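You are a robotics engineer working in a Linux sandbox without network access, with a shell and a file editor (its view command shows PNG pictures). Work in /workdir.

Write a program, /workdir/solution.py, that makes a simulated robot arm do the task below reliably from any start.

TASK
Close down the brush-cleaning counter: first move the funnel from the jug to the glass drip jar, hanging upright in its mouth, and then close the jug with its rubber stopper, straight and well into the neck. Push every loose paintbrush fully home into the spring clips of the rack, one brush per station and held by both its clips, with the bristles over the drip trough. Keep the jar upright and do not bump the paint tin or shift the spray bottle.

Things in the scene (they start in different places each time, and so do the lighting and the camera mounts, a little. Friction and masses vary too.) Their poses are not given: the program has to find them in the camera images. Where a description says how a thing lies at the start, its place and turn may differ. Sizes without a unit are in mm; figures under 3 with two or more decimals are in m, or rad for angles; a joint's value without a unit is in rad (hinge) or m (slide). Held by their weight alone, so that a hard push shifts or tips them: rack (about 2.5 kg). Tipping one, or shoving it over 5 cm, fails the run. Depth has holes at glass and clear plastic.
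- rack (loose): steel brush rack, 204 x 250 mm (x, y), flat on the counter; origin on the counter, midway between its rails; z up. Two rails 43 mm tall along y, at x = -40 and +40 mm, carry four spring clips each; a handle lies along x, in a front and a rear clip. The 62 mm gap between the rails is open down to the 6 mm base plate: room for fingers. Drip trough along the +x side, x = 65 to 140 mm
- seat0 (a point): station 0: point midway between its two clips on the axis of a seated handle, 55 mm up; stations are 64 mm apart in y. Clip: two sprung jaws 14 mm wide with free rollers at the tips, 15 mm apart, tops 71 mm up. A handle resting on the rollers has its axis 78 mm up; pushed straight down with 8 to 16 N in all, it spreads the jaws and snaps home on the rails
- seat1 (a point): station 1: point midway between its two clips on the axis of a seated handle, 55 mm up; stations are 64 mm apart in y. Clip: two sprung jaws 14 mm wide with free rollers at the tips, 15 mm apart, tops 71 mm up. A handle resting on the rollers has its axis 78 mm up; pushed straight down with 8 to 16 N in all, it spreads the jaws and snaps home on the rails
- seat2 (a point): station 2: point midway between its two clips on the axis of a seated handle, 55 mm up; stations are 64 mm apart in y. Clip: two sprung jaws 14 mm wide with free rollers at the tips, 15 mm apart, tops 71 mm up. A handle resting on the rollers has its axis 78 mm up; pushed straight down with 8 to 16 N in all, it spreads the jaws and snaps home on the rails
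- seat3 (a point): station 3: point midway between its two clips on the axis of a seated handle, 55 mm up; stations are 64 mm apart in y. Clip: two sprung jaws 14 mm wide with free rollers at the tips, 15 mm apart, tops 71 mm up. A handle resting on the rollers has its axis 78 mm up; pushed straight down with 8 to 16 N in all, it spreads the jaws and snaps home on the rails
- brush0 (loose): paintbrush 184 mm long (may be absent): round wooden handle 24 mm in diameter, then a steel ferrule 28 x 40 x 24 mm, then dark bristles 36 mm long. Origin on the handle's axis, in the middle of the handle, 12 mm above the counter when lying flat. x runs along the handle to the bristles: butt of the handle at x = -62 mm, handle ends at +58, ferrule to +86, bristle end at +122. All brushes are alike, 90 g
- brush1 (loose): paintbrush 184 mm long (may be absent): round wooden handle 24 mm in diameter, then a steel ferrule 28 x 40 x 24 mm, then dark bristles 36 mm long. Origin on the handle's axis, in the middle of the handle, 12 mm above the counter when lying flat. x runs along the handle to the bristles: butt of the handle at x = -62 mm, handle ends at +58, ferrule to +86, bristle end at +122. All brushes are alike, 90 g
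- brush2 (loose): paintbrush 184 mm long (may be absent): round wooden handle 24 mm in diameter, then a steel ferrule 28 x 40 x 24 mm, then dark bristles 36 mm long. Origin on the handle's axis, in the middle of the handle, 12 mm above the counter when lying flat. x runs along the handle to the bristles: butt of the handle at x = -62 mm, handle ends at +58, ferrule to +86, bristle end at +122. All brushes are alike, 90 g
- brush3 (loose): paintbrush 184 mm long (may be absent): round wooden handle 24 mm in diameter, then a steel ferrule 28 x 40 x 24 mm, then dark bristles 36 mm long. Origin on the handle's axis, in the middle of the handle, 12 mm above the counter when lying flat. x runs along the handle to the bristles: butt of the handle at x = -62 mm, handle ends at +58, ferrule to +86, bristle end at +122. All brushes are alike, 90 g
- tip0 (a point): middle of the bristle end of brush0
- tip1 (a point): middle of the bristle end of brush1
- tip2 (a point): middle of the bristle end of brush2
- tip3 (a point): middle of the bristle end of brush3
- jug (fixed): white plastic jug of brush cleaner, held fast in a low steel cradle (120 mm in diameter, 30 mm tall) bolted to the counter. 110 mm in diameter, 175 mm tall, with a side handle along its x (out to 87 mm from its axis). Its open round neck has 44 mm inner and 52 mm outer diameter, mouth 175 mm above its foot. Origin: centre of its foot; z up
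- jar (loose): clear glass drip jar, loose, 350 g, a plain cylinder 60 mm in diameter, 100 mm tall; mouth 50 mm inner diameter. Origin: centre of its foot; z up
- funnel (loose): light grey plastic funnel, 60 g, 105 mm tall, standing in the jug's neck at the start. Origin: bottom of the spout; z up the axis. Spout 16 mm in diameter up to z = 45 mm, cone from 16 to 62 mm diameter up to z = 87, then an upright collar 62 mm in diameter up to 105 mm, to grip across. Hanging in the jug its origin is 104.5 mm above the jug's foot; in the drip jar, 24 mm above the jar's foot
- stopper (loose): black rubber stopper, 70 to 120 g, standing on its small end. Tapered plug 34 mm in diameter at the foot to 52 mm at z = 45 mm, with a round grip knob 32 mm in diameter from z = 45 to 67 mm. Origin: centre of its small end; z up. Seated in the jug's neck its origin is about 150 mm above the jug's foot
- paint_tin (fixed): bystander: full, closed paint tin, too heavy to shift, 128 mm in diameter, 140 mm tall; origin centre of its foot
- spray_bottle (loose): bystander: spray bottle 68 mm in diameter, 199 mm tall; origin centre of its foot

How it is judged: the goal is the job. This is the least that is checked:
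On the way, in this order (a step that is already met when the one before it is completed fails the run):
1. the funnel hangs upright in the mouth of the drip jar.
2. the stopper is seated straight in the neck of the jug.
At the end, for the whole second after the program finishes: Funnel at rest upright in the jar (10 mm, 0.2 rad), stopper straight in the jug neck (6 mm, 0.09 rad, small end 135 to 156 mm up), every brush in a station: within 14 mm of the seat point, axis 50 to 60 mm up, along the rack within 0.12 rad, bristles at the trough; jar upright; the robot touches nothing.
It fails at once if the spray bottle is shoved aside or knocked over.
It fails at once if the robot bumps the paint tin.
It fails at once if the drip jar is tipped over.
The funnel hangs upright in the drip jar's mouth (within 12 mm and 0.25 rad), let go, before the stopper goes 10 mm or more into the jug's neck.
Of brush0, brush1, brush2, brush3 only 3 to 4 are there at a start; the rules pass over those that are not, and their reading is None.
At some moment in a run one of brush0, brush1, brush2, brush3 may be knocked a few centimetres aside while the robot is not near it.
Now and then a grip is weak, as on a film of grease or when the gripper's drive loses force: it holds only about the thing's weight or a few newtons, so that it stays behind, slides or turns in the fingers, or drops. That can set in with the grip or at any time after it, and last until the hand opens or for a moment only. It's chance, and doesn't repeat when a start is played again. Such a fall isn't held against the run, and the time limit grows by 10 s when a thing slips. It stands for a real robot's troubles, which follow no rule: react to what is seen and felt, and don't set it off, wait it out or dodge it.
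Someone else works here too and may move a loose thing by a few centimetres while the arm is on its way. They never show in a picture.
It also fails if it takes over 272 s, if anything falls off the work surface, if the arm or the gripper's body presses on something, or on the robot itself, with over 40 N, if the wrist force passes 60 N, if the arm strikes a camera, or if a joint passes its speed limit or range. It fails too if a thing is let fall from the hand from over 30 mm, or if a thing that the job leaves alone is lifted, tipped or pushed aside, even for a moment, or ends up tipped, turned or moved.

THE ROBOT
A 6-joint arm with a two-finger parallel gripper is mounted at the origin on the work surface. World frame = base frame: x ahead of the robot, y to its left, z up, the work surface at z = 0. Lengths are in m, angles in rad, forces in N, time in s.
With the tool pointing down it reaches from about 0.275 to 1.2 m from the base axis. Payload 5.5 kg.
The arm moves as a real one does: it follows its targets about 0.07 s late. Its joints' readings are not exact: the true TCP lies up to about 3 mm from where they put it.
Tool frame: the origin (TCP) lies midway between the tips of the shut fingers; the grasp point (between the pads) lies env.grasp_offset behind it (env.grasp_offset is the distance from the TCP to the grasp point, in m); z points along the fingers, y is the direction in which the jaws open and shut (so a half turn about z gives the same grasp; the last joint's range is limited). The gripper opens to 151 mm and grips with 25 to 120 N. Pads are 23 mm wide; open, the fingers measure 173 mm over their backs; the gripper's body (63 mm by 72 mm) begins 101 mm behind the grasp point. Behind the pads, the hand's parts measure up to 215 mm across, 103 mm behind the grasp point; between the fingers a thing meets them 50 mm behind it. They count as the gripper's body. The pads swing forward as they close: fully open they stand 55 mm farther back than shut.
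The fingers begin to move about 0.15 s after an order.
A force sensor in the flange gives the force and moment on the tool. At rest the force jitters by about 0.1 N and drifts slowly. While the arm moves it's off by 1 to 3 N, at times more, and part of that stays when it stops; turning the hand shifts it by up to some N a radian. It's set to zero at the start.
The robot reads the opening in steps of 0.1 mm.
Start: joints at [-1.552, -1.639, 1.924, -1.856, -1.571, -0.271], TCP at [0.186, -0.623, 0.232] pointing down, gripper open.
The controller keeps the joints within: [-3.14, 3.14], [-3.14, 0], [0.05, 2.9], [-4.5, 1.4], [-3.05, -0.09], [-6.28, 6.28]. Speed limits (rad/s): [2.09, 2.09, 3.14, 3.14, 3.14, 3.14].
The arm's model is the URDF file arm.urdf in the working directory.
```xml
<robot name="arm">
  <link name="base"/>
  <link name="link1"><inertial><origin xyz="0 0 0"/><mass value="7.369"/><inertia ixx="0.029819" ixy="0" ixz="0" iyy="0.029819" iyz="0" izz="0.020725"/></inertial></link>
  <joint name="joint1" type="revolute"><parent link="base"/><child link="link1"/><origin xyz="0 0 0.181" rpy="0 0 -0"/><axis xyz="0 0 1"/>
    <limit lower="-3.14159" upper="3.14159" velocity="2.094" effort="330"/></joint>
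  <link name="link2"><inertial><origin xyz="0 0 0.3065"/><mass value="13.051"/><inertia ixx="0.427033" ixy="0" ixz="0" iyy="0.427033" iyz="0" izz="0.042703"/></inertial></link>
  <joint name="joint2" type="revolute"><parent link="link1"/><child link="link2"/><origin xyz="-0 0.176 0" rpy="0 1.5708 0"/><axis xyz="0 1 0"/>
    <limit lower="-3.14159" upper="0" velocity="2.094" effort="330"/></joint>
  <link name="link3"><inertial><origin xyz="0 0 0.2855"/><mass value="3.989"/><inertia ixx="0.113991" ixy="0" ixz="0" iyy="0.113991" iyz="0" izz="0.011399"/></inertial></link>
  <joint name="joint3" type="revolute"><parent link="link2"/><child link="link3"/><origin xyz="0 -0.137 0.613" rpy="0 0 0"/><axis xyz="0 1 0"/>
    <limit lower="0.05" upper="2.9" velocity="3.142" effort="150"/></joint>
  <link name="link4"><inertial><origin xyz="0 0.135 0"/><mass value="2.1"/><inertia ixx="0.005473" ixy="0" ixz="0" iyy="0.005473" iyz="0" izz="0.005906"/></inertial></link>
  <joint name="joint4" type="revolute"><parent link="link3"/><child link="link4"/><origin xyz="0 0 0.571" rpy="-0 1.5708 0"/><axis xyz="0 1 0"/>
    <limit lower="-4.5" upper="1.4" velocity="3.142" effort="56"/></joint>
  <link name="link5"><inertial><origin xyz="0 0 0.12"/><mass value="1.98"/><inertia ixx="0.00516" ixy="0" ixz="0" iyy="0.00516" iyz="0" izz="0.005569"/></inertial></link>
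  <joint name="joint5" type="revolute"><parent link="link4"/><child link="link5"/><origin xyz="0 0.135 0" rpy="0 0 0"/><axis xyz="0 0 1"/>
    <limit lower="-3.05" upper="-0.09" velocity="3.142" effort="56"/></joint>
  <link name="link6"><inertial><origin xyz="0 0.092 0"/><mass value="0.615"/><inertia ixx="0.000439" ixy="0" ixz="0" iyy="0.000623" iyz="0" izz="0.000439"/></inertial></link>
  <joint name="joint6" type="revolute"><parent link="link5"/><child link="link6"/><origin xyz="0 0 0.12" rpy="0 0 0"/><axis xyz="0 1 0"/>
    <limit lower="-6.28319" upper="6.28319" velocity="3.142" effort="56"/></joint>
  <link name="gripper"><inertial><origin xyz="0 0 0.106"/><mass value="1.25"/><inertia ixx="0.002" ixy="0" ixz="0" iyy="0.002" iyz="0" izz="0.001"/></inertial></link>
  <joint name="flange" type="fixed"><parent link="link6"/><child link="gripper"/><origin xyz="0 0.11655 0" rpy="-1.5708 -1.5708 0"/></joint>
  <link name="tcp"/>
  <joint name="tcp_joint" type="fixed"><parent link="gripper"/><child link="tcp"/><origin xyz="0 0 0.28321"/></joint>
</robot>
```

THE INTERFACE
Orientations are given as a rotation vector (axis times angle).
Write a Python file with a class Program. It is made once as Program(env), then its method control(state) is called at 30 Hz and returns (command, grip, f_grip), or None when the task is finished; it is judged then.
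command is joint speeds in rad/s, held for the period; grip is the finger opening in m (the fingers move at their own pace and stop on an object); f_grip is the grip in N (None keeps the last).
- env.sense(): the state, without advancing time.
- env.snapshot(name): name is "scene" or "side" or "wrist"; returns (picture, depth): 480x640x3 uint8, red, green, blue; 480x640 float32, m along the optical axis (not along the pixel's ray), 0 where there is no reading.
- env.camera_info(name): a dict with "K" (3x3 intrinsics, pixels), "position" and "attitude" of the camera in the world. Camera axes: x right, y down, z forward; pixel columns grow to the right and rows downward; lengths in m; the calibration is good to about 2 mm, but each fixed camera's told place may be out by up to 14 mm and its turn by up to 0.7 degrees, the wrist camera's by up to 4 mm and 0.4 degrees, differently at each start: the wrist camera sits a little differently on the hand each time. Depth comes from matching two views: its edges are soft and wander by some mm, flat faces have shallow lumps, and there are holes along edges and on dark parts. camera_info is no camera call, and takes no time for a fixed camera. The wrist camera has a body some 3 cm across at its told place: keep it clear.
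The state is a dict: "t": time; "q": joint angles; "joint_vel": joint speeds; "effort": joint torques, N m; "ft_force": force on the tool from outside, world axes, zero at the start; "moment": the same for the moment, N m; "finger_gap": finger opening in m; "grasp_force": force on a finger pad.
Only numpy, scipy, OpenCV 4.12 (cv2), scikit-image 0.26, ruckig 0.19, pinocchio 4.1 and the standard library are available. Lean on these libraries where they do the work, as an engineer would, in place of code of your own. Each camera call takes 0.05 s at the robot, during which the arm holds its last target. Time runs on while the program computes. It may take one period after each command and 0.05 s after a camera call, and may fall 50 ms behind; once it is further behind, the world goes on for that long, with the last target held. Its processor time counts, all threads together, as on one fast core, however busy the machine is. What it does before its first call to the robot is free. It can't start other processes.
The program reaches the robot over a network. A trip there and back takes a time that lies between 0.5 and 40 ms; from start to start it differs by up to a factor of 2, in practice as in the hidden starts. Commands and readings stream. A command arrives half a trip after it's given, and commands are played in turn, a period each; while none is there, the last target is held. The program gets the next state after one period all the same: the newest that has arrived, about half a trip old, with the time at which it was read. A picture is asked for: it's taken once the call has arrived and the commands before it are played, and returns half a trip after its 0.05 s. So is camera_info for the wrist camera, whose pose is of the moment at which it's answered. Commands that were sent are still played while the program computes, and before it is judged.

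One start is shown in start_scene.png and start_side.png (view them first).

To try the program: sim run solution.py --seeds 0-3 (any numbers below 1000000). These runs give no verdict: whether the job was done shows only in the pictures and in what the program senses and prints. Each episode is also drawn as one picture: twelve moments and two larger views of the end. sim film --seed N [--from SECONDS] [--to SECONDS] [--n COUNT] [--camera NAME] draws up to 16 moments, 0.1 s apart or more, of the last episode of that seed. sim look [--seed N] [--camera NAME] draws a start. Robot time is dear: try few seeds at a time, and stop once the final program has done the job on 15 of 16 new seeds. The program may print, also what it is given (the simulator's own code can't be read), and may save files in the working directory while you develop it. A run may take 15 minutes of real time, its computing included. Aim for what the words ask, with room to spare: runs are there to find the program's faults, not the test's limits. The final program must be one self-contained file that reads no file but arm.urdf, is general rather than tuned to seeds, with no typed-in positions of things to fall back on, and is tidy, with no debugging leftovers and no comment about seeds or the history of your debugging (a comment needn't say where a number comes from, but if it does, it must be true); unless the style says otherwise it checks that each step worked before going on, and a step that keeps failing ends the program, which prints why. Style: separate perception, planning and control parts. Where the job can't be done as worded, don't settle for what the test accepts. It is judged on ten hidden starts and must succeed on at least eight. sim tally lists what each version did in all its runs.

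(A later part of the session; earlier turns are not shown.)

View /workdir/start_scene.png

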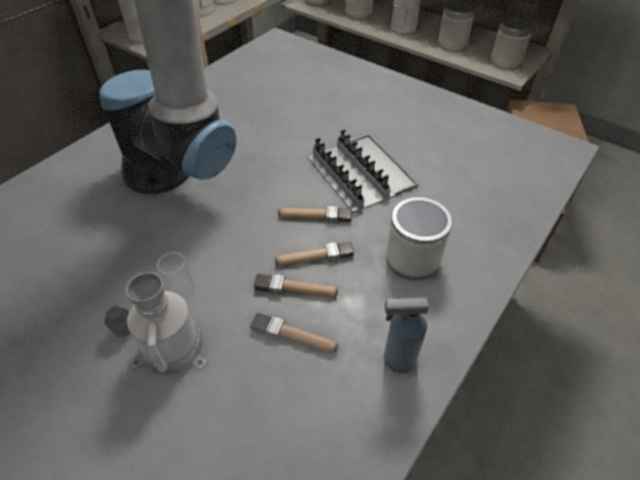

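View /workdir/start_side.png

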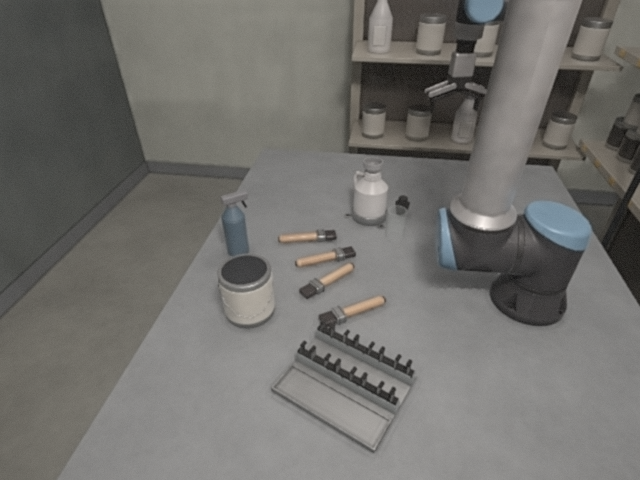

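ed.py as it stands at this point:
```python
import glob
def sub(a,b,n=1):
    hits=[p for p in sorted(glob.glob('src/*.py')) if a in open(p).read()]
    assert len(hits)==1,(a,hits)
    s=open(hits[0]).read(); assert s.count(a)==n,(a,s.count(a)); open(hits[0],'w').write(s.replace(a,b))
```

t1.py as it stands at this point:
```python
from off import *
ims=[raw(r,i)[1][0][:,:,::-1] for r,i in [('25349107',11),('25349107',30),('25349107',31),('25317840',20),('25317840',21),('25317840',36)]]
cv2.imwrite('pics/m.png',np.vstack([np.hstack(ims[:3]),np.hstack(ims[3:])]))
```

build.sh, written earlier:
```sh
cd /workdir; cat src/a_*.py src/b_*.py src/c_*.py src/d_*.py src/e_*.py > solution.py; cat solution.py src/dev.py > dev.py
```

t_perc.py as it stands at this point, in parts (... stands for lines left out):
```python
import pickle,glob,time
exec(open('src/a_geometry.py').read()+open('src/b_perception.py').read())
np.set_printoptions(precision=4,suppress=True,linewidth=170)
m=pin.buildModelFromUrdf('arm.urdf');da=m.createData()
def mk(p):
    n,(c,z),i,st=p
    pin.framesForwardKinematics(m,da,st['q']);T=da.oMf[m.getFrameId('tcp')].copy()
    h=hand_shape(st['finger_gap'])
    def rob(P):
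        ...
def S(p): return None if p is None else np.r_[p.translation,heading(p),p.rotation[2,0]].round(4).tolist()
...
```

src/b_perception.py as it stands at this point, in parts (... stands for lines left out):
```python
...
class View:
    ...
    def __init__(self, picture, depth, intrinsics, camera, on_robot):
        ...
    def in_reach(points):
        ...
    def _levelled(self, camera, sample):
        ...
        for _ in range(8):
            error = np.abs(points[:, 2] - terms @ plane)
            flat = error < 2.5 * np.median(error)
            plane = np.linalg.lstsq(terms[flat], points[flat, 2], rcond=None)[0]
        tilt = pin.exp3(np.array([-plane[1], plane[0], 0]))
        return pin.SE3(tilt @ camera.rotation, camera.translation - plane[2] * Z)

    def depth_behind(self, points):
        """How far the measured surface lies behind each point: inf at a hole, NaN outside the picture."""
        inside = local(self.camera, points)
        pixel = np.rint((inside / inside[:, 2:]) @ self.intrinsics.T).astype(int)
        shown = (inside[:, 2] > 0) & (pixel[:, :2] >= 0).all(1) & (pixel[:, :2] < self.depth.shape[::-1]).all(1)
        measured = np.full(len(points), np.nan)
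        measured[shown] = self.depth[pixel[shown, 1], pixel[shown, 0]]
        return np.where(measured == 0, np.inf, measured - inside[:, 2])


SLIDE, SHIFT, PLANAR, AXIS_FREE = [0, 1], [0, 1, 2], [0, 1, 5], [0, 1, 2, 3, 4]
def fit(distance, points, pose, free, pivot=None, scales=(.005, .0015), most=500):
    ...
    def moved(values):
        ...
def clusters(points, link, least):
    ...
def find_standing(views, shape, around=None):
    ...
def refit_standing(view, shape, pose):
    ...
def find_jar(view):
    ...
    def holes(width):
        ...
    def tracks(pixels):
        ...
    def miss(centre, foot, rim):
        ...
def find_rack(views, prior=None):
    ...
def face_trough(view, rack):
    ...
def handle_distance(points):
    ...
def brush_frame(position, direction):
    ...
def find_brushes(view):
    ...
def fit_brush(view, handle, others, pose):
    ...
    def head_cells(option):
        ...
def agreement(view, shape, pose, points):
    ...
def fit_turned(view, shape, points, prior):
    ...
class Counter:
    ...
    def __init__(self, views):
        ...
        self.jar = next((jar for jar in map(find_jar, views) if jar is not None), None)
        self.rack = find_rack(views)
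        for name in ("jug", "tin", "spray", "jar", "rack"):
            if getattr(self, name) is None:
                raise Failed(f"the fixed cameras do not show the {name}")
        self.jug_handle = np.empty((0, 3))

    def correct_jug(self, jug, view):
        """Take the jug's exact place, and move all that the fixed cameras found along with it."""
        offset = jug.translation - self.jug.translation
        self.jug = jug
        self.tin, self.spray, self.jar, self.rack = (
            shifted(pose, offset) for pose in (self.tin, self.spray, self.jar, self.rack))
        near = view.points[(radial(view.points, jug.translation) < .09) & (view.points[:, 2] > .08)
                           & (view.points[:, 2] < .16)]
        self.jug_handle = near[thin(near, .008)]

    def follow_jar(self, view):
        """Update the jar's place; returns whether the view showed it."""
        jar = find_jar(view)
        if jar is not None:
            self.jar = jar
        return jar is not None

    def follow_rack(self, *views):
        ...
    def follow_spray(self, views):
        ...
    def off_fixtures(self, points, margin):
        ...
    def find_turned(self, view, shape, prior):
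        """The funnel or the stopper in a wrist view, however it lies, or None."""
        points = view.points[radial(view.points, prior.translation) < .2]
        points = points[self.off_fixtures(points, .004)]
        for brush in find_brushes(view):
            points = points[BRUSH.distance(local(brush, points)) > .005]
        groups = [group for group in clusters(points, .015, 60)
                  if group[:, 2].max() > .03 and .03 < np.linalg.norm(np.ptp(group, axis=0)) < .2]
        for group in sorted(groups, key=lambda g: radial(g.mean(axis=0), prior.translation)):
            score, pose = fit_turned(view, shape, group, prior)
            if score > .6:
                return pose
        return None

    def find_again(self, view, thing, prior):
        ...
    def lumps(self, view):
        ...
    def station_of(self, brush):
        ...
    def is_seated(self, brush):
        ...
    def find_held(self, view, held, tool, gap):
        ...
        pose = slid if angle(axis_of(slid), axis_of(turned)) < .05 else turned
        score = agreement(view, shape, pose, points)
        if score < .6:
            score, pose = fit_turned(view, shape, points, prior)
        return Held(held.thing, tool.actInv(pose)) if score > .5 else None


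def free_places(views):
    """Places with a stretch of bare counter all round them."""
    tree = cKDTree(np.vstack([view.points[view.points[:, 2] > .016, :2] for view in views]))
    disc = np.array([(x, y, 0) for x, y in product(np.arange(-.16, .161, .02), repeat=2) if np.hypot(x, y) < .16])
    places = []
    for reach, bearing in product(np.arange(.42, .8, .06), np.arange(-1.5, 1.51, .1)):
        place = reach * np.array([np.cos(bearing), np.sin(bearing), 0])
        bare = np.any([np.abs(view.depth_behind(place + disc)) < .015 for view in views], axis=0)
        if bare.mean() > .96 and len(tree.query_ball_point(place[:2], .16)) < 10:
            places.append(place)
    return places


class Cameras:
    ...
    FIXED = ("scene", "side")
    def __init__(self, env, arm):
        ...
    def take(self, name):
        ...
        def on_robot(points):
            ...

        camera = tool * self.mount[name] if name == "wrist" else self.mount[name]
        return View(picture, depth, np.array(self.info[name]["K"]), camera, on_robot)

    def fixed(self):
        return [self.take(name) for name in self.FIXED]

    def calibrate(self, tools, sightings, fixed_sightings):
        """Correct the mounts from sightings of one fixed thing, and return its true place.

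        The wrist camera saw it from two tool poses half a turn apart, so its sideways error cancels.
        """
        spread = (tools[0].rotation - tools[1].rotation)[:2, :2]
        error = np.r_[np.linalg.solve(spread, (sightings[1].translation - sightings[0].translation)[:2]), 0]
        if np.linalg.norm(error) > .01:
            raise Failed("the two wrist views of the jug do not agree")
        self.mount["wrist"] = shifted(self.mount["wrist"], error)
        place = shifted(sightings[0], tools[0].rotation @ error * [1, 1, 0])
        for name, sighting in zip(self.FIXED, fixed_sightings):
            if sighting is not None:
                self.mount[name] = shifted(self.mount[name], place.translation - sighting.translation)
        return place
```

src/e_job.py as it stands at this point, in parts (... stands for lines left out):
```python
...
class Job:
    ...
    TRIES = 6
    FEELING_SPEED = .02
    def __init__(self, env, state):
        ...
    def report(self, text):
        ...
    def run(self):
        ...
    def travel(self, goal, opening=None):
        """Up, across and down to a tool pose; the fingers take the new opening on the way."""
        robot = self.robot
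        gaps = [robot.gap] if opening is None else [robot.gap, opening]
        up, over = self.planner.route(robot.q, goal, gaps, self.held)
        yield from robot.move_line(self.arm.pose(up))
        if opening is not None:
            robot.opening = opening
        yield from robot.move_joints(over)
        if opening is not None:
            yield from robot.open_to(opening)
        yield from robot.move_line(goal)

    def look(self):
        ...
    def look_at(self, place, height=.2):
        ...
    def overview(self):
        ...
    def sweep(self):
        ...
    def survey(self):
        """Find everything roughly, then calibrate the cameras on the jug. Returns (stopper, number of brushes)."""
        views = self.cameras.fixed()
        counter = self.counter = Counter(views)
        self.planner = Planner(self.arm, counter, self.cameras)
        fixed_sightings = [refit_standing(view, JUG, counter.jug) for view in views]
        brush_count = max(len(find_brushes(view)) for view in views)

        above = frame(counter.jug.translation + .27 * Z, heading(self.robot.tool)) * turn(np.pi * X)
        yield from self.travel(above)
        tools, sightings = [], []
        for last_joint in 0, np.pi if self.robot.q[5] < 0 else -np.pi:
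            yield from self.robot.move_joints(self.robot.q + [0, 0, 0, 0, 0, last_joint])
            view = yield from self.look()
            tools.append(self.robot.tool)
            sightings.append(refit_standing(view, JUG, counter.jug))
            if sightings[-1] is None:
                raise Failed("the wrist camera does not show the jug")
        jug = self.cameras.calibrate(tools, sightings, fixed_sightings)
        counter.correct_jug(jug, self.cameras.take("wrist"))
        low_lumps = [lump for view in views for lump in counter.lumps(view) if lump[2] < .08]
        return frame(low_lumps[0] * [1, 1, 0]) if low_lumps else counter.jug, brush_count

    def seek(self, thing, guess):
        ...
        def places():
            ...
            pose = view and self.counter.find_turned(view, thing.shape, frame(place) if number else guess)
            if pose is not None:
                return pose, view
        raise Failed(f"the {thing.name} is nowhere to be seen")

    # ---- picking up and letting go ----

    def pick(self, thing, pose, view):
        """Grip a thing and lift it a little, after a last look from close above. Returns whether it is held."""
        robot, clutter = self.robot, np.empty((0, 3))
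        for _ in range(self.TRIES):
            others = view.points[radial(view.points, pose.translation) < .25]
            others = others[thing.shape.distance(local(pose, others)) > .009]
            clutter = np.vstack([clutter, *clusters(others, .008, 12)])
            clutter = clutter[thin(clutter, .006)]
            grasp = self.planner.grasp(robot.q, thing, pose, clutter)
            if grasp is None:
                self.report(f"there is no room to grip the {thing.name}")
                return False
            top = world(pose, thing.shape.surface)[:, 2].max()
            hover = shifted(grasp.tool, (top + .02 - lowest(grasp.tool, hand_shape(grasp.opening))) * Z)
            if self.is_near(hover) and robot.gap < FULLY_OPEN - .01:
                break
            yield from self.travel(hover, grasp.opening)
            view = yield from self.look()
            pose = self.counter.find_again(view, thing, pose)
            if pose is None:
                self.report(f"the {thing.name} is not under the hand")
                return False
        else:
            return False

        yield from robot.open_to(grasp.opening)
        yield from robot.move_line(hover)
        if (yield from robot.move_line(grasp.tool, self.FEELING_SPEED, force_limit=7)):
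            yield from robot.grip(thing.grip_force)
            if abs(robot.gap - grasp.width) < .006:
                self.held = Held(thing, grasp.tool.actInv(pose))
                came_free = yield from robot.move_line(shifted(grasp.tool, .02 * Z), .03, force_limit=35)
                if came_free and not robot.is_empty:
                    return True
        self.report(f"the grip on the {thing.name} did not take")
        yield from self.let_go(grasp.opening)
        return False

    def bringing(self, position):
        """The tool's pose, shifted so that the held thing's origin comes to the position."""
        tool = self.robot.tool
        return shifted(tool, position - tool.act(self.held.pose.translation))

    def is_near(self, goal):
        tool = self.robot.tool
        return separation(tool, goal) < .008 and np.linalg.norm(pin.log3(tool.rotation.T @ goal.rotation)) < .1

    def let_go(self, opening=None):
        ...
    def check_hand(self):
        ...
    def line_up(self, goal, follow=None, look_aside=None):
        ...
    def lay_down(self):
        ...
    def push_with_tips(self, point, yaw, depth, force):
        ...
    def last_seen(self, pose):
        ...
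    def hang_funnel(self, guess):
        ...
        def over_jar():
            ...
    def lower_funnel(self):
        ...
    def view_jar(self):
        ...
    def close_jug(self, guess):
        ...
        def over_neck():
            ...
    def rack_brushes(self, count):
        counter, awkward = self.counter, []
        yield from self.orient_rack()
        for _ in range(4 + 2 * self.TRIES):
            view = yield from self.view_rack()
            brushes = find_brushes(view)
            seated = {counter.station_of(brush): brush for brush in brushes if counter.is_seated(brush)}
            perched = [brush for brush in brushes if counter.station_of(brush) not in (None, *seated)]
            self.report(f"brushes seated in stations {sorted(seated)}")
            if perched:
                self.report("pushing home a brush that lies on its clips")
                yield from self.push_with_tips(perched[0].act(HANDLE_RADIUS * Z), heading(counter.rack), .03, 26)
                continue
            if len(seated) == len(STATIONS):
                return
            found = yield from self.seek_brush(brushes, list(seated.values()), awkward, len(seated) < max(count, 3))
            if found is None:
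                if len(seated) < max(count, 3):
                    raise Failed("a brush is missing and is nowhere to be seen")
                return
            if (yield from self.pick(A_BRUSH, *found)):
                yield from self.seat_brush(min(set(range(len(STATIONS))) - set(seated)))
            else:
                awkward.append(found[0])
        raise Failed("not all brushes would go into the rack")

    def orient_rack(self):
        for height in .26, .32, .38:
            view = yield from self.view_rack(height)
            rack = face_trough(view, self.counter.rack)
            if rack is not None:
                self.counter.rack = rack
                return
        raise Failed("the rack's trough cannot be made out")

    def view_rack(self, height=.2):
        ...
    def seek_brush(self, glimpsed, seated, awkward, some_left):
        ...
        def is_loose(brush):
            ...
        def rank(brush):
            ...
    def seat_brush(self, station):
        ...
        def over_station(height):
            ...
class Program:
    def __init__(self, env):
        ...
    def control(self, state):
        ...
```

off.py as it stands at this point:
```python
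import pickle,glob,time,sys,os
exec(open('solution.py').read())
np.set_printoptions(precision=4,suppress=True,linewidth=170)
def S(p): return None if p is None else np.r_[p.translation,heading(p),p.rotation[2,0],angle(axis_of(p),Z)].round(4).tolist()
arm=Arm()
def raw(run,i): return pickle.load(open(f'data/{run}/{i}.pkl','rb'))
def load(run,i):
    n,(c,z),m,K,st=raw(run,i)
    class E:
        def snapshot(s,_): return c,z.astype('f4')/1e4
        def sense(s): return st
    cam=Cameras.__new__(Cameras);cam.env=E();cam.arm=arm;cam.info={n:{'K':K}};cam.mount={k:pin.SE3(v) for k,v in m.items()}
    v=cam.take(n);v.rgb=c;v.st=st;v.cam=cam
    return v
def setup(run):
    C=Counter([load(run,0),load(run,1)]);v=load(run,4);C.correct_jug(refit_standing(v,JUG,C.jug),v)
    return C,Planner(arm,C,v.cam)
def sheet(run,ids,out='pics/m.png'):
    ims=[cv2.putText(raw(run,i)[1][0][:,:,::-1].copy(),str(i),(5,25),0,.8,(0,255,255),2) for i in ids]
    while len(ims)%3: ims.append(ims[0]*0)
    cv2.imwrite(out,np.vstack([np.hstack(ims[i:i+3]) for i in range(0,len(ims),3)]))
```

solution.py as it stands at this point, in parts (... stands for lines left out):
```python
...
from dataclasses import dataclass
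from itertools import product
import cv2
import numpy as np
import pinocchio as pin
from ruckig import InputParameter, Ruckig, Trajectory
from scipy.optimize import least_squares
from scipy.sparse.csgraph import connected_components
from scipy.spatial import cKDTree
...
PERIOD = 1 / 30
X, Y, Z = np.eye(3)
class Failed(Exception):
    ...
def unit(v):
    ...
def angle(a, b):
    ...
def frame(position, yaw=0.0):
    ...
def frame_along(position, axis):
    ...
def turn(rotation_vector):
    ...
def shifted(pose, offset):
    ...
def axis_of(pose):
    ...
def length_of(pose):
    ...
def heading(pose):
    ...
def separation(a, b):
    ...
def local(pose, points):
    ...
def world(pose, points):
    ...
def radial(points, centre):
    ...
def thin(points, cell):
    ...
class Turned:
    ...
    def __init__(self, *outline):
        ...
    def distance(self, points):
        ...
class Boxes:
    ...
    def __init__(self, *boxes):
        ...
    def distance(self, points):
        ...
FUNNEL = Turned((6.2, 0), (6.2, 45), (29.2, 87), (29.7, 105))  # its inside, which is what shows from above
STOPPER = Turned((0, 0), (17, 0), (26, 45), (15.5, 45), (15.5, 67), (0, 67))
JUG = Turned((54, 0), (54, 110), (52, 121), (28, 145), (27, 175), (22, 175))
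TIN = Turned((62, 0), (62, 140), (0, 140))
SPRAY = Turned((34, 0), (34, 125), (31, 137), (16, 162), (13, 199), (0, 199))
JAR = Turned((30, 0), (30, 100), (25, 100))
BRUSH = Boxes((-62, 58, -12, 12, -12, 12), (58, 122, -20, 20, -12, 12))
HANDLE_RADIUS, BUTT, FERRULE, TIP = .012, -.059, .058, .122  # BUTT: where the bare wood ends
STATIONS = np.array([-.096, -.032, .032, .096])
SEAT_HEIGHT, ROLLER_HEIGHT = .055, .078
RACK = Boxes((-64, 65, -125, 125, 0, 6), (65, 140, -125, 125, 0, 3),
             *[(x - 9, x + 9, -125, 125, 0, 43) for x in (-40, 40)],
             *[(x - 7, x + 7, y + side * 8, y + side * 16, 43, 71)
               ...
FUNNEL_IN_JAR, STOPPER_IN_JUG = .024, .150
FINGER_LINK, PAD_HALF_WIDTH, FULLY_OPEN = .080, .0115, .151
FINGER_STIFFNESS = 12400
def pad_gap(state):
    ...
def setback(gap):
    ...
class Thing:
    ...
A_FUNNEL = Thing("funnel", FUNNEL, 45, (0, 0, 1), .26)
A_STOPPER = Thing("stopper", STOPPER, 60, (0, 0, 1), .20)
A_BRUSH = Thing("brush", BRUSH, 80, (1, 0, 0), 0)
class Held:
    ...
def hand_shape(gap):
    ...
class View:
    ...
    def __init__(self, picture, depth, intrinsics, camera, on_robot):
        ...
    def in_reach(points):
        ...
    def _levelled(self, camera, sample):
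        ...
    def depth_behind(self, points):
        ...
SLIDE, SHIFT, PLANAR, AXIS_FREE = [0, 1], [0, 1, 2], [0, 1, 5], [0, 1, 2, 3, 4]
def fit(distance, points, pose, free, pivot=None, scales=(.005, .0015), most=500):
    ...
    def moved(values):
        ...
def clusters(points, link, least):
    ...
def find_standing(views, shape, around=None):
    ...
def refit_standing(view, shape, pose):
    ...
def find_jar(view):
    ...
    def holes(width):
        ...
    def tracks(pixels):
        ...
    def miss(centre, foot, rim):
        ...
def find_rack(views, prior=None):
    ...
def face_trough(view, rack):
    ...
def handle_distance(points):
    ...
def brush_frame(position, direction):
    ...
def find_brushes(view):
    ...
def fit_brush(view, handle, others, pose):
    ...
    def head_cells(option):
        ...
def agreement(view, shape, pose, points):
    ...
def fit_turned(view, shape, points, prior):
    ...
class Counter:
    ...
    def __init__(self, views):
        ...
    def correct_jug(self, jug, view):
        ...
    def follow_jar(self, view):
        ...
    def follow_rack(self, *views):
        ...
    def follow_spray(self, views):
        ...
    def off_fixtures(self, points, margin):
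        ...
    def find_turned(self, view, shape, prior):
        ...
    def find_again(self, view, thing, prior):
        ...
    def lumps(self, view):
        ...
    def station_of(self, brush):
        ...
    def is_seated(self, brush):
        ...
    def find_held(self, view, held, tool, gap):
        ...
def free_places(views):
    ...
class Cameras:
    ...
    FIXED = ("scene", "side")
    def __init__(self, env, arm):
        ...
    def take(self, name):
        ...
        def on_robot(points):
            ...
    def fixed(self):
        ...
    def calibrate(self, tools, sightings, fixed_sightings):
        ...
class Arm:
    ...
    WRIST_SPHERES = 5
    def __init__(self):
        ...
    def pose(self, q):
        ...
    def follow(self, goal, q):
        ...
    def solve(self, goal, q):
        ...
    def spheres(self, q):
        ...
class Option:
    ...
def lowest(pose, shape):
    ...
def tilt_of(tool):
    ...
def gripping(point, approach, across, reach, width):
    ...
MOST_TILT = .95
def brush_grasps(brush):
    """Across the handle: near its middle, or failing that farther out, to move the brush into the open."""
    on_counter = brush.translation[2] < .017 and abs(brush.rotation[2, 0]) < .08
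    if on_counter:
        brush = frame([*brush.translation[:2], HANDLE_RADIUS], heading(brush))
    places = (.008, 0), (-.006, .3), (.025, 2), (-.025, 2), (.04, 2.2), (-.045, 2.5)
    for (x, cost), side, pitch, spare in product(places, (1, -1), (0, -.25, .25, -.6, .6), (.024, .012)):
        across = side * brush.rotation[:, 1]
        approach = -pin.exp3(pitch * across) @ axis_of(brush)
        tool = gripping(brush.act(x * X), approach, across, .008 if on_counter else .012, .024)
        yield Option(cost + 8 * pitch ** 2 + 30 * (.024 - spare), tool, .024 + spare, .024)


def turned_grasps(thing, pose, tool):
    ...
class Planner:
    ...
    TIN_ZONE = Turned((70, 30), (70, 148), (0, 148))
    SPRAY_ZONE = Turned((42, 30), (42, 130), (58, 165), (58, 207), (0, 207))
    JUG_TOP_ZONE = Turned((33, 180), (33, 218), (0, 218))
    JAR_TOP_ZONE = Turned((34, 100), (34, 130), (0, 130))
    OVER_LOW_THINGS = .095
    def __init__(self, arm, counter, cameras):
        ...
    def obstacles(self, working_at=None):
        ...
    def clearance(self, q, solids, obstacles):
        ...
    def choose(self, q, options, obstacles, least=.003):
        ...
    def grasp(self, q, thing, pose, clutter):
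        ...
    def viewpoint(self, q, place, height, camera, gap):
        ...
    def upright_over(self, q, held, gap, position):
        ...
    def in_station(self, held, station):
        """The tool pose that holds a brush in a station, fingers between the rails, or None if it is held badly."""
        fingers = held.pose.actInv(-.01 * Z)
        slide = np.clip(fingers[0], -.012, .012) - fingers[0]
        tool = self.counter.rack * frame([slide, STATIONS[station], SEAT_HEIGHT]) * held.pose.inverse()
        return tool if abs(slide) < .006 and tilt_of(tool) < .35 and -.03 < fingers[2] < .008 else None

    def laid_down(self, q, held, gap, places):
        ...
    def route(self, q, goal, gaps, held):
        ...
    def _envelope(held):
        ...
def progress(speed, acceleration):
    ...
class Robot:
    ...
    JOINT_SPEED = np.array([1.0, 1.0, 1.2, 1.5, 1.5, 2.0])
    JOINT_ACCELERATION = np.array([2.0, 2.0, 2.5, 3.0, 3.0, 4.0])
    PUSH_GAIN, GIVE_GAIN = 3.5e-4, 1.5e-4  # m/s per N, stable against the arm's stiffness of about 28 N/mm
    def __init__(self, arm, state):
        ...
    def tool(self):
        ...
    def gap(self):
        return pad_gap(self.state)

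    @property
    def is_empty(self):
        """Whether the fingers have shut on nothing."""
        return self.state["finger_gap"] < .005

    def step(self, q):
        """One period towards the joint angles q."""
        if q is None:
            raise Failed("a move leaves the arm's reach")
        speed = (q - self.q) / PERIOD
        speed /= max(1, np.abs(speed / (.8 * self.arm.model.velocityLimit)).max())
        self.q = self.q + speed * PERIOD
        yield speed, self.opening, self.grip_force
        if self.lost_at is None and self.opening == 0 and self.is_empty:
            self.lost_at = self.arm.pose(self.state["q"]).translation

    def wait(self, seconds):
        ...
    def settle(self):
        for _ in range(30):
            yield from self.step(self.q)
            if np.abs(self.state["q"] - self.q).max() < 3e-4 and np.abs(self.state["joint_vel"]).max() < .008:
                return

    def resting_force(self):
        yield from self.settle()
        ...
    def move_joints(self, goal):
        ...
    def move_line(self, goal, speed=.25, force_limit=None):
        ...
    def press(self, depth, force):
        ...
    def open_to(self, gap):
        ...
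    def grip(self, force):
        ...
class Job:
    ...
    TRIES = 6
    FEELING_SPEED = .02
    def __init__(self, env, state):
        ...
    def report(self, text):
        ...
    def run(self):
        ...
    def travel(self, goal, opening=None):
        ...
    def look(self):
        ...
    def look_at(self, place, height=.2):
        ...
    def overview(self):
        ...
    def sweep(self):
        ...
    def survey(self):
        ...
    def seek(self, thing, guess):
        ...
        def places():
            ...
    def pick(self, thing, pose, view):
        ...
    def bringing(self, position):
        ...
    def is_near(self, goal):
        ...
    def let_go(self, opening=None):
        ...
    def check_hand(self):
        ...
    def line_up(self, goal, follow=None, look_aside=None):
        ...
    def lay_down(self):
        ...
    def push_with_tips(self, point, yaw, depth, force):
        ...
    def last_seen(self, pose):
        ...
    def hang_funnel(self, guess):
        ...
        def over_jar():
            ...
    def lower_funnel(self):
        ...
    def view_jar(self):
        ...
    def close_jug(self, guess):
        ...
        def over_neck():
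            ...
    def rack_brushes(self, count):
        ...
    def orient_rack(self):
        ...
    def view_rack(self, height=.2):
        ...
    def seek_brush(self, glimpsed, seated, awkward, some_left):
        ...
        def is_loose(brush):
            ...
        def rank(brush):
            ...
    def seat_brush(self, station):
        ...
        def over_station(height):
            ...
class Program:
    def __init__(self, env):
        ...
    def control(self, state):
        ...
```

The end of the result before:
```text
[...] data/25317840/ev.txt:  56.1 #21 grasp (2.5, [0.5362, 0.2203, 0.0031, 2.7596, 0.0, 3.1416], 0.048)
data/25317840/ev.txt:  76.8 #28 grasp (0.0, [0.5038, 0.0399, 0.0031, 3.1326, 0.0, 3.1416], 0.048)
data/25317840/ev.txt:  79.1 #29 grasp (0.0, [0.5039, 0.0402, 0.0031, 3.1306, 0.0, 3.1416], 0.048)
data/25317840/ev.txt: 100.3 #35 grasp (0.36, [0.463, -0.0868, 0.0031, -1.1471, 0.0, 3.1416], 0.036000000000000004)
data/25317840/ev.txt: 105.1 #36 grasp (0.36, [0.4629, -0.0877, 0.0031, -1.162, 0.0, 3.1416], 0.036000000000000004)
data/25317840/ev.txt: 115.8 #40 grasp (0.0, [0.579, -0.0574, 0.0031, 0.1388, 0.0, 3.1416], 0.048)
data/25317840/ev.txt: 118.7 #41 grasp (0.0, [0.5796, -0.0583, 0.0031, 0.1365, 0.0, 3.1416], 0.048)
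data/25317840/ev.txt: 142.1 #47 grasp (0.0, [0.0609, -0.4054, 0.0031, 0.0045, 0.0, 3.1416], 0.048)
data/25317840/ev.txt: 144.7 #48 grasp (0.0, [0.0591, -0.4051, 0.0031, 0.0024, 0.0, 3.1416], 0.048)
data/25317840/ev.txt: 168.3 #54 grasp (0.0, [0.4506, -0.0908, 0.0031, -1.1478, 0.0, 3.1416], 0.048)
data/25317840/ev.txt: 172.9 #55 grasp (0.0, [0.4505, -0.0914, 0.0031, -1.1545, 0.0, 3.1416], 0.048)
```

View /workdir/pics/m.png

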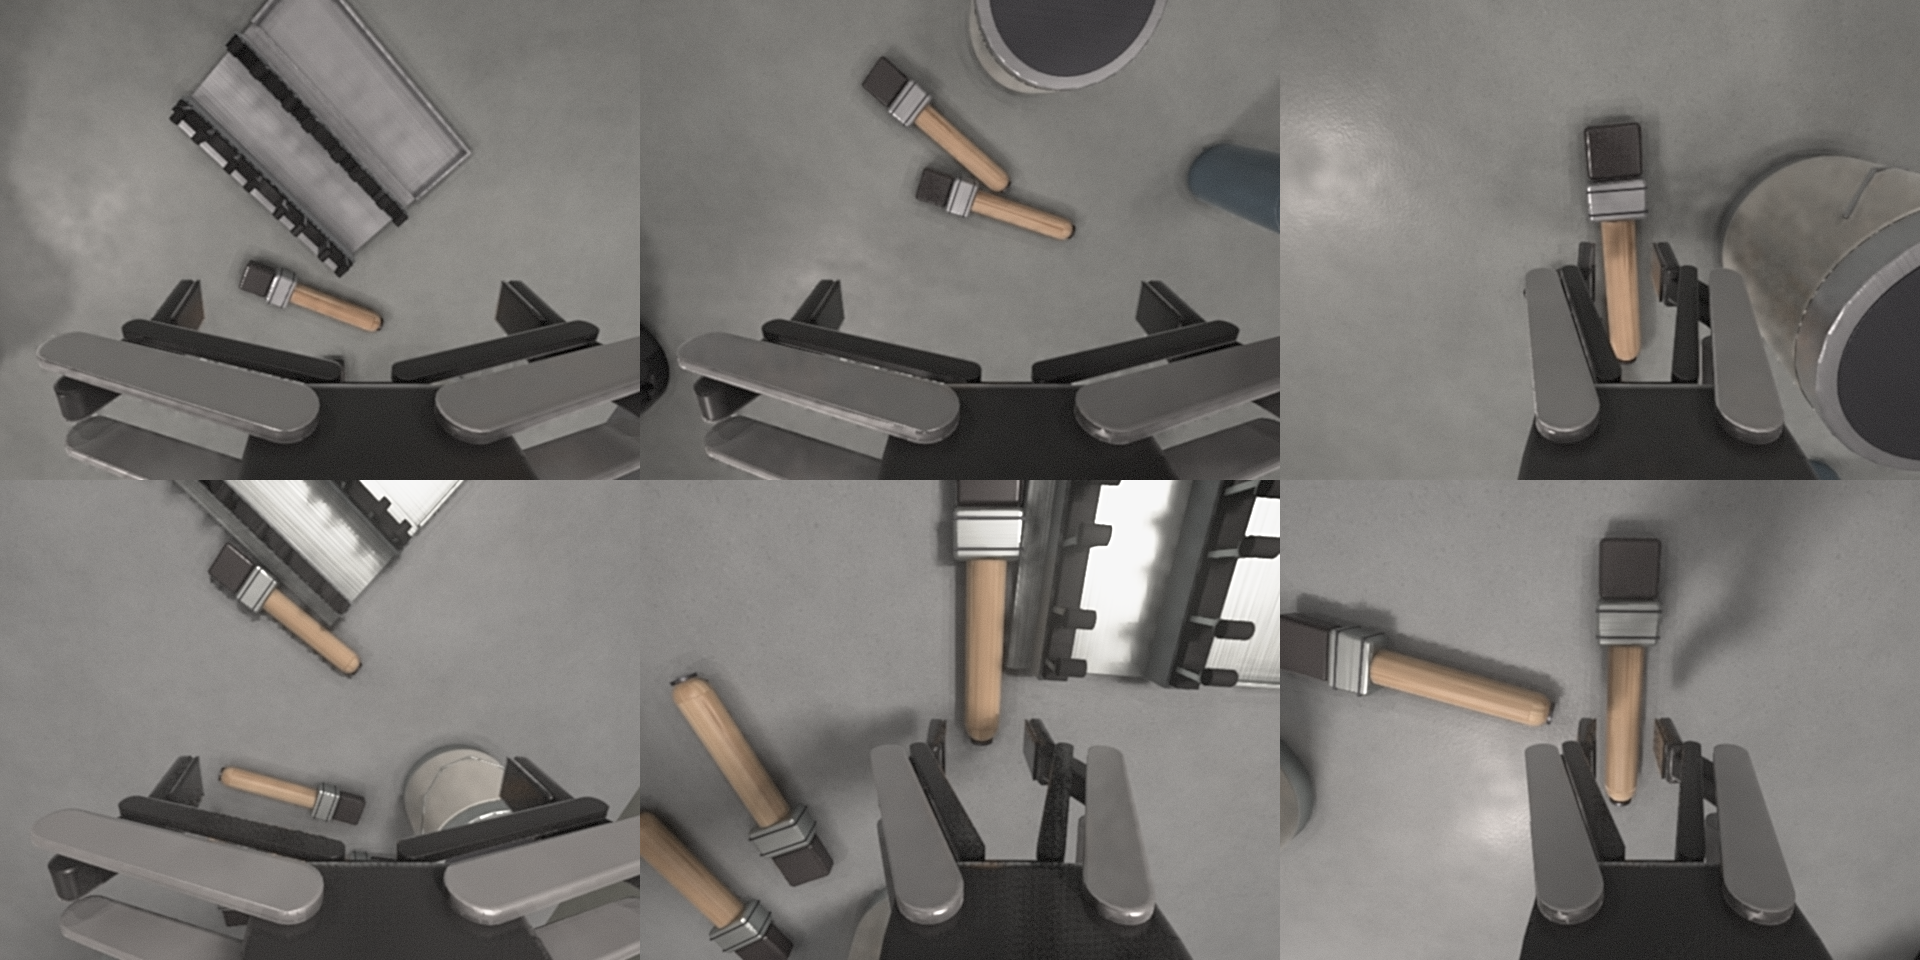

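```bash
cd /workdir; python - <<'E'
from ed import sub
p='src/b_perception.py';s=open(p).read()
a=s.index('    def correct_jug');b=s.index('    def follow_jar')
s=s[:a]+'''    def fix_jug(self, jug, view):
        """Take the jug's exact place, and its handle as a wrist view shows it."""
        self.jug = jug
        near = view.points[(radial(view.points, jug.translation) < .09) & (view.points[:, 2] > .08)
                           & (view.points[:, 2] < .16)]
        self.jug_handle = near[thin(near, .008)]

'''+s[b:]
open(p,'w').write(s)
sub('''    def depth_behind(self, points):''','''    def shift(self, offset):
        self.camera, self.seen, self.points = shifted(self.camera, offset), self.seen + offset, self.points + offset

    def depth_behind(self, points):''')
sub('''    def calibrate(self, tools, sightings, fixed_sightings):
        """Correct the mounts from sightings of one fixed thing, and return its true place.

        The wrist camera saw it from two tool poses half a turn apart, so its sideways error cancels.
        """''','''    def calibrate(self, tools, sightings, fixed_views):
        """Correct the mounts, and the given fixed views, from sightings of the jug; returns its true place.

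        The wrist camera saw it from two tool poses half a turn apart, so its sideways error cancels.
        """''')
sub('''        for name, sighting in zip(self.FIXED, fixed_sightings):
            if sighting is not None:
                self.mount[name] = shifted(self.mount[name], place.translation - sighting.translation)
''','''        for name, view in zip(self.FIXED, fixed_views):
            sighting = find_standing([view], JUG, around=place)
            if sighting is not None:
                view.shift(place.translation - sighting.translation)
                self.mount[name] = shifted(self.mount[name], place.translation - sighting.translation)
''')
sub('''        fixed_sightings = [refit_standing(view, JUG, counter.jug) for view in views]
''','')
sub('''        jug = self.cameras.calibrate(tools, sightings, fixed_sightings)
        counter.correct_jug(jug, self.cameras.take("wrist"))
        low_lumps = [lump for view in views for lump in counter.lumps(view) if lump[2] < .08]
''','''        jug = self.cameras.calibrate(tools, sightings, views)
        counter = self.counter = Counter(views)
        counter.fix_jug(jug, self.cameras.take("wrist"))
        self.planner = Planner(self.arm, counter, self.cameras)
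        low_lumps = [lump for view in views for lump in counter.lumps(view)
                     if lump[2] < .08 and radial(lump, counter.rack.translation) > .16]
''')
sub("            if score > .6:\n                return pose","            if score > .65:\n                return pose")
sub("places = (.008, 0), (-.006, .3), (.025, 2), (-.025, 2), (.04, 2.2), (-.045, 2.5)","places = (.008, 0), (-.006, .3), (.015, .6), (-.015, .8), (.028, 2), (-.03, 2), (.04, 2.2), (-.045, 2.5)")
sub("abs(slide) < .006","abs(slide) < .007")
sub('''        for _ in range(30):
            yield from self.step(self.q)
            if np.abs(self.state["q"] - self.q).max() < 3e-4 and np.abs(self.state["joint_vel"]).max() < .008:
                return
''','''        still = 0
        for _ in range(30):
            yield from self.step(self.q)
            still = still + 1 if np.abs(self.state["joint_vel"]).max() < .008 else 0
            if still == 2:
                return
''')
sub('''    def step(self, q):''','''    @property
    def is_gripping(self):
        """Whether the pads press on something about as hard as they were told to."""
        return not self.is_empty and self.state["grasp_force"] > .6 * self.grip_force

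    def step(self, q):''')
p='src/e_job.py';s=open(p).read()
a=s.index('    def pick(');b=s.index('    def bringing')
s=s[:a]+'''    def pick(self, thing, pose, view):
        """Grip a thing and lift it a little, after a last look from close above. Returns whether it is held."""
        robot, clutter = self.robot, np.empty((0, 3))
        for _ in range(self.TRIES):
            clutter = np.vstack([clutter, neighbours(view, thing.shape, pose)])
            clutter = clutter[thin(clutter, .006)]
            grasp = self.planner.grasp(robot.q, thing, pose, clutter)
            if grasp is None:
                self.report(f"there is no room to grip the {thing.name}")
                return False
            top = world(pose, thing.shape.surface)[:, 2].max()
            hover = shifted(grasp.tool, (top + .02 - lowest(grasp.tool, hand_shape(grasp.opening))) * Z)
            if self.is_near(hover) and robot.gap < FULLY_OPEN - .01:
                yield from robot.open_to(grasp.opening)
                yield from robot.move_line(hover)
                if (yield from self.take(grasp, Held(thing, grasp.tool.actInv(pose)))):
                    return True
                self.report(f"the grip on the {thing.name} did not take")
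            else:
                yield from self.travel(hover, grasp.opening)
            view = yield from self.look()
            pose = self.counter.find_again(view, thing, pose)
            if pose is None:
                self.report(f"the {thing.name} is not under the hand")
                return False
        return False

    def take(self, grasp, held):
        """Go down, grip and lift. Returns whether the grip is firm; if not, the thing is left where it was."""
        robot = self.robot
        if (yield from robot.move_line(grasp.tool, self.FEELING_SPEED, force_limit=7)):
            yield from robot.grip(held.thing.grip_force)
            if robot.is_gripping and abs(robot.gap - grasp.width) < .006:
                came_free = yield from robot.move_line(shifted(grasp.tool, .015 * Z), .03, force_limit=35)
                if came_free and robot.is_gripping:
                    self.held = held
                    return True
                if not robot.is_empty:
                    yield from robot.move_line(shifted(grasp.tool, .001 * Z), self.FEELING_SPEED, force_limit=4)
        yield from self.let_go(grasp.opening)
        return False

'''+s[b:]
open(p,'w').write(s)
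sub('''def free_places(views):''','''def neighbours(view, shape, pose):
    """The points round a thing that belong to other things."""
    points = view.points[radial(view.points, pose.translation) < .25]
    points = points[shape.distance(local(pose, points)) > .009]
    return np.vstack([np.empty((0, 3)), *clusters(points, .008, 12)])


def free_places(views):''')
sub('''        """Up, across and down to a tool pose; the fingers take the new opening on the way."""''','''        """Up, across and down to a tool pose; the fingers take the new opening on the way.

        It stops early if what is carried has been lost.
        """''')
sub('''        yield from robot.move_line(self.arm.pose(up))
''','''        yield from robot.move_line(self.arm.pose(up))
        if self.held and robot.is_empty:
            return
''')
sub('''        if opening is not None:
            yield from robot.open_to(opening)
''','''        if self.held and robot.is_empty:
            return
        if opening is not None:
            yield from robot.open_to(opening)
''')
sub('''        yield from self.orient_rack()
        for _ in range(4 + 2 * self.TRIES):
            view = yield from self.view_rack()
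''','''        for number in range(4 + 2 * self.TRIES):
            view = yield from (self.view_rack() if number else self.orient_rack())
''')
sub('''                self.counter.rack = rack
                return
''','''                self.counter.rack = rack
                return view
''')
sub("    def orient_rack(self):\n","    def orient_rack(self):\n        \"\"\"A view of the whole rack, which settles on which side its trough lies.\"\"\"\n")
E
sed -i 's/C.correct_jug/C.fix_jug/' off.py
sh build.sh; cat dev.py - > d2.py <<'E'
def run(self):
    try:
        stopper,n=yield from self.survey()
        yield from self.hang_funnel(shifted(self.counter.jug, .1045 * Z))
        yield from self.close_jug(stopper)
    except Failed as e: print('FAILED',e)
Job.run=run
TMAX=150
DROPPED=set()
_mj=Robot.move_joints
def mj(s,goal):
    h=PROG.job.held; a=s.q.copy()
    g=_mj(s,goal); drop=h is not None and h.thing.name not in DROPPED and abs(goal-a).max()>.1
    n=0
    for c in g:
        if drop and abs(s.q-a).max()>(.6 if h.thing is A_FUNNEL else .15)*abs(goal-a).max():
            DROPPED.add(h.thing.name); n+=1
            if n<9: c=(c[0],s.gap+.01,c[2])
        yield c
    if drop: yield from s.wait(.8)
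Robot.move_joints=mj
E
time sim run d2.py --seeds 20-22
```

```text
seed 20: ran (36.28 s, 4.75 s of it while the program computed)
  peaks (forces smoothed over 0.04 s; joint_speed as a share of its limit): {'wrist_N': 14.6, 'joint_speed': 0.63}; upsets: ['jar was moved 26 mm at 8.6 s']
  printed:
      16.1 s  the funnel has slipped out of the fingers
      18.5 s  the funnel hangs in the jar
      29.8 s  the stopper has slipped out of the fingers
      32.2 s  there is no room to grip the stopper
      33.3 s  there is no room to grip the stopper
      34.3 s  there is no room to grip the stopper
    log 25532038
    15 pictures
seed 21: ran (35.49 s, 3.88 s of it while the program computed)
  peaks (forces smoothed over 0.04 s; joint_speed as a share of its limit): {'wrist_N': 10.09, 'joint_speed': 0.63}
  printed:
      16.2 s  the funnel has slipped out of the fingers
      18.7 s  the funnel hangs in the jar
      29.8 s  the stopper has slipped out of the fingers
      32.1 s  there is no room to grip the stopper
      32.9 s  there is no room to grip the stopper
      33.7 s  there is no room to grip the stopper
    log 25525954
    15 pictures
seed 22: ran (36.11 s, 4.61 s of it while the program computed)
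  peaks (forces smoothed over 0.04 s; joint_speed as a share of its limit): {'wrist_N': 12.66, 'joint_speed': 0.63}
  printed:
      16.8 s  the funnel has slipped out of the fingers
      19.2 s  the funnel hangs in the jar
      30.2 s  the stopper has slipped out of the fingers
      32.5 s  there is no room to grip the stopper
      33.4 s  there is no room to grip the stopper
      34.2 s  there is no room to grip the stopper
    log 25526568
    15 pictures
seed 20 drawn, picture: /workdir/pics/film_19_20.png
seed 21 drawn, picture: /workdir/pics/film_19_21.png
seed 22 drawn, picture: /workdir/pics/film_19_22.png
3 run

real	1m40.272s
user	0m0.034s
sys	0m0.004s
```

```bash
cd /workdir; for r in 25532038 25525954 25526568; do awk '$1>11' data/$r/ev.txt | grep -v brushes| cut -c1-150; echo; done; cat > t1.py <<'E'
from off import *
ims=[raw(r,i)[1][0][:,:,::-1] for i in (8,12) for r in ['25532038','25525954','25526568']]
cv2.imwrite('pics/m.png',np.vstack([np.hstack(ims[:3]),np.hstack(ims[3:])]))
E
python t1.py
```

View /workdir/pics/m.png

```text
  12.4 #6 grip 0.06399446623515909 46.36938131597276
  16.1 #7 ** the funnel has slipped out of the fingers
  18.5 #8 fit_turned (np.float64(0.96), [0.3688, -0.3474, 0.0253, 0.0001, 0.0026, 0.1099])
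  18.5 #8 ** the funnel hangs in the jar
  19.7 #9 fit_turned (np.float64(0.83), [0.292, -0.302, -0.0002, 0.0, -0.0062, 0.0103])
  19.7 #9 grasp (np.float64(0.0), [0.2923, -0.3016, 0.0462, 2.3842, 0.0, 3.1416], 0.057999999999999996)
  22.2 #10 fit_turned (np.float64(0.85), [0.2917, -0.3016, -0.0003, -0.0, -0.003, 0.0116])
  22.2 #10 grasp (np.float64(0.0), [0.2918, -0.3022, 0.0461, 2.3842, 0.0, 3.1416], 0.057999999999999996)
  25.4 #10 grip 0.0329083765352426 59.388269037008286
  29.8 #11 ** the stopper has slipped out of the fingers
  32.2 #12 fit_turned (np.float64(0.84), [0.5159, -0.3583, 0.0179, -0.0, -0.0006, 0.0247])
  32.2 #12 grasp None
  32.2 #12 ** there is no room to grip the stopper
  33.3 #13 fit_turned (np.float64(0.89), [0.5156, -0.3543, 0.0177, -0.0001, -0.0116, 0.0136])
  33.3 #13 grasp None
  33.3 #13 ** there is no room to grip the stopper
  34.3 #14 fit_turned (np.float64(0.9), [0.5146, -0.3559, 0.0179, 0.0001, -0.0223, 0.0317])
  34.3 #14 grasp None
  34.3 #14 ** there is no room to grip the stopper

  12.2 #6 grip 0.06393384849444825 46.89492133115834
  16.2 #7 ** the funnel has slipped out of the fingers
  18.7 #8 fit_turned (np.float64(0.94), [0.3917, -0.1564, 0.0244, 0.0, -0.0057, 0.0448])
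  18.7 #8 ** the funnel hangs in the jar
  20.1 #9 fit_turned (np.float64(0.81), [0.403, -0.4424, -0.0003, -0.0, 0.0005, 0.0044])
  20.1 #9 grasp (np.float64(0.0), [0.4029, -0.4422, 0.0461, 1.8606, 0.0, 3.1416], 0.057999999999999996)
  22.2 #10 fit_turned (np.float64(0.86), [0.4024, -0.4429, -0.0002, -0.0, -0.0087, 0.0103])
  22.2 #10 grasp (np.float64(0.0), [0.4028, -0.4432, 0.0462, 1.8606, 0.0, 3.1416], 0.057999999999999996)
  25.5 #10 grip 0.033041065200225 59.75640848278999
  29.8 #11 ** the stopper has slipped out of the fingers
  32.1 #12 fit_turned (np.float64(0.89), [0.5774, -0.3831, 0.018, -0.0, -0.0047, 0.0048])
  32.1 #12 grasp None
  32.1 #12 ** there is no room to grip the stopper
  32.9 #13 fit_turned (np.float64(0.85), [0.5786, -0.3801, 0.0181, 0.0002, -0.0159, 0.0342])
  32.9 #13 grasp None
  32.9 #13 ** there is no room to grip the stopper
  33.7 #14 fit_turned (np.float64(0.88), [0.5769, -0.3807, 0.0182, 0.0004, -0.0257, 0.0358])
  33.7 #14 grasp None
  33.7 #14 ** there is no room to grip the stopper

  12.8 #6 grip 0.06403440247661524 46.864590710029006
  16.8 #7 ** the funnel has slipped out of the fingers
  19.2 #8 fit_turned (np.float64(0.97), [0.384, -0.3808, 0.0244, -0.0001, -0.0007, 0.0388])
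  19.2 #8 ** the funnel hangs in the jar
  20.3 #9 fit_turned (np.float64(0.82), [0.3886, -0.226, -0.0003, 0.0, -0.0058, 0.0061])
  20.3 #9 grasp (np.float64(0.0), [0.3889, -0.2261, 0.0461, 1.8606, 0.0, 3.1416], 0.057999999999999996)
  22.6 #10 fit_turned (np.float64(0.82), [0.3883, -0.2253, -0.0004, 0.0, -0.0034, 0.0099])
  22.6 #10 grasp (np.float64(0.0), [0.3885, -0.2258, 0.046, 1.8606, 0.0, 3.1416], 0.057999999999999996)
  25.9 #10 grip 0.032921311163756156 59.548658430576324
  30.2 #11 ** the stopper has slipped out of the fingers
  32.5 #12 fit_turned (np.float64(0.85), [0.5462, -0.2535, 0.0179, -0.0001, 0.0061, 0.024])
  32.5 #12 grasp None
  32.5 #12 ** there is no room to grip the stopper
  33.4 #13 fit_turned (np.float64(0.86), [0.5454, -0.2533, 0.0175, -0.0001, 0.0084, 0.0084])
  33.4 #13 grasp None
  33.4 #13 ** there is no room to grip the stopper
  34.2 #14 fit_turned (np.float64(0.82), [0.5443, -0.2537, 0.0178, -0.0002, -0.0282, 0.0286])
  34.2 #14 grasp None
  34.2 #14 ** there is no room to grip the stopper
```

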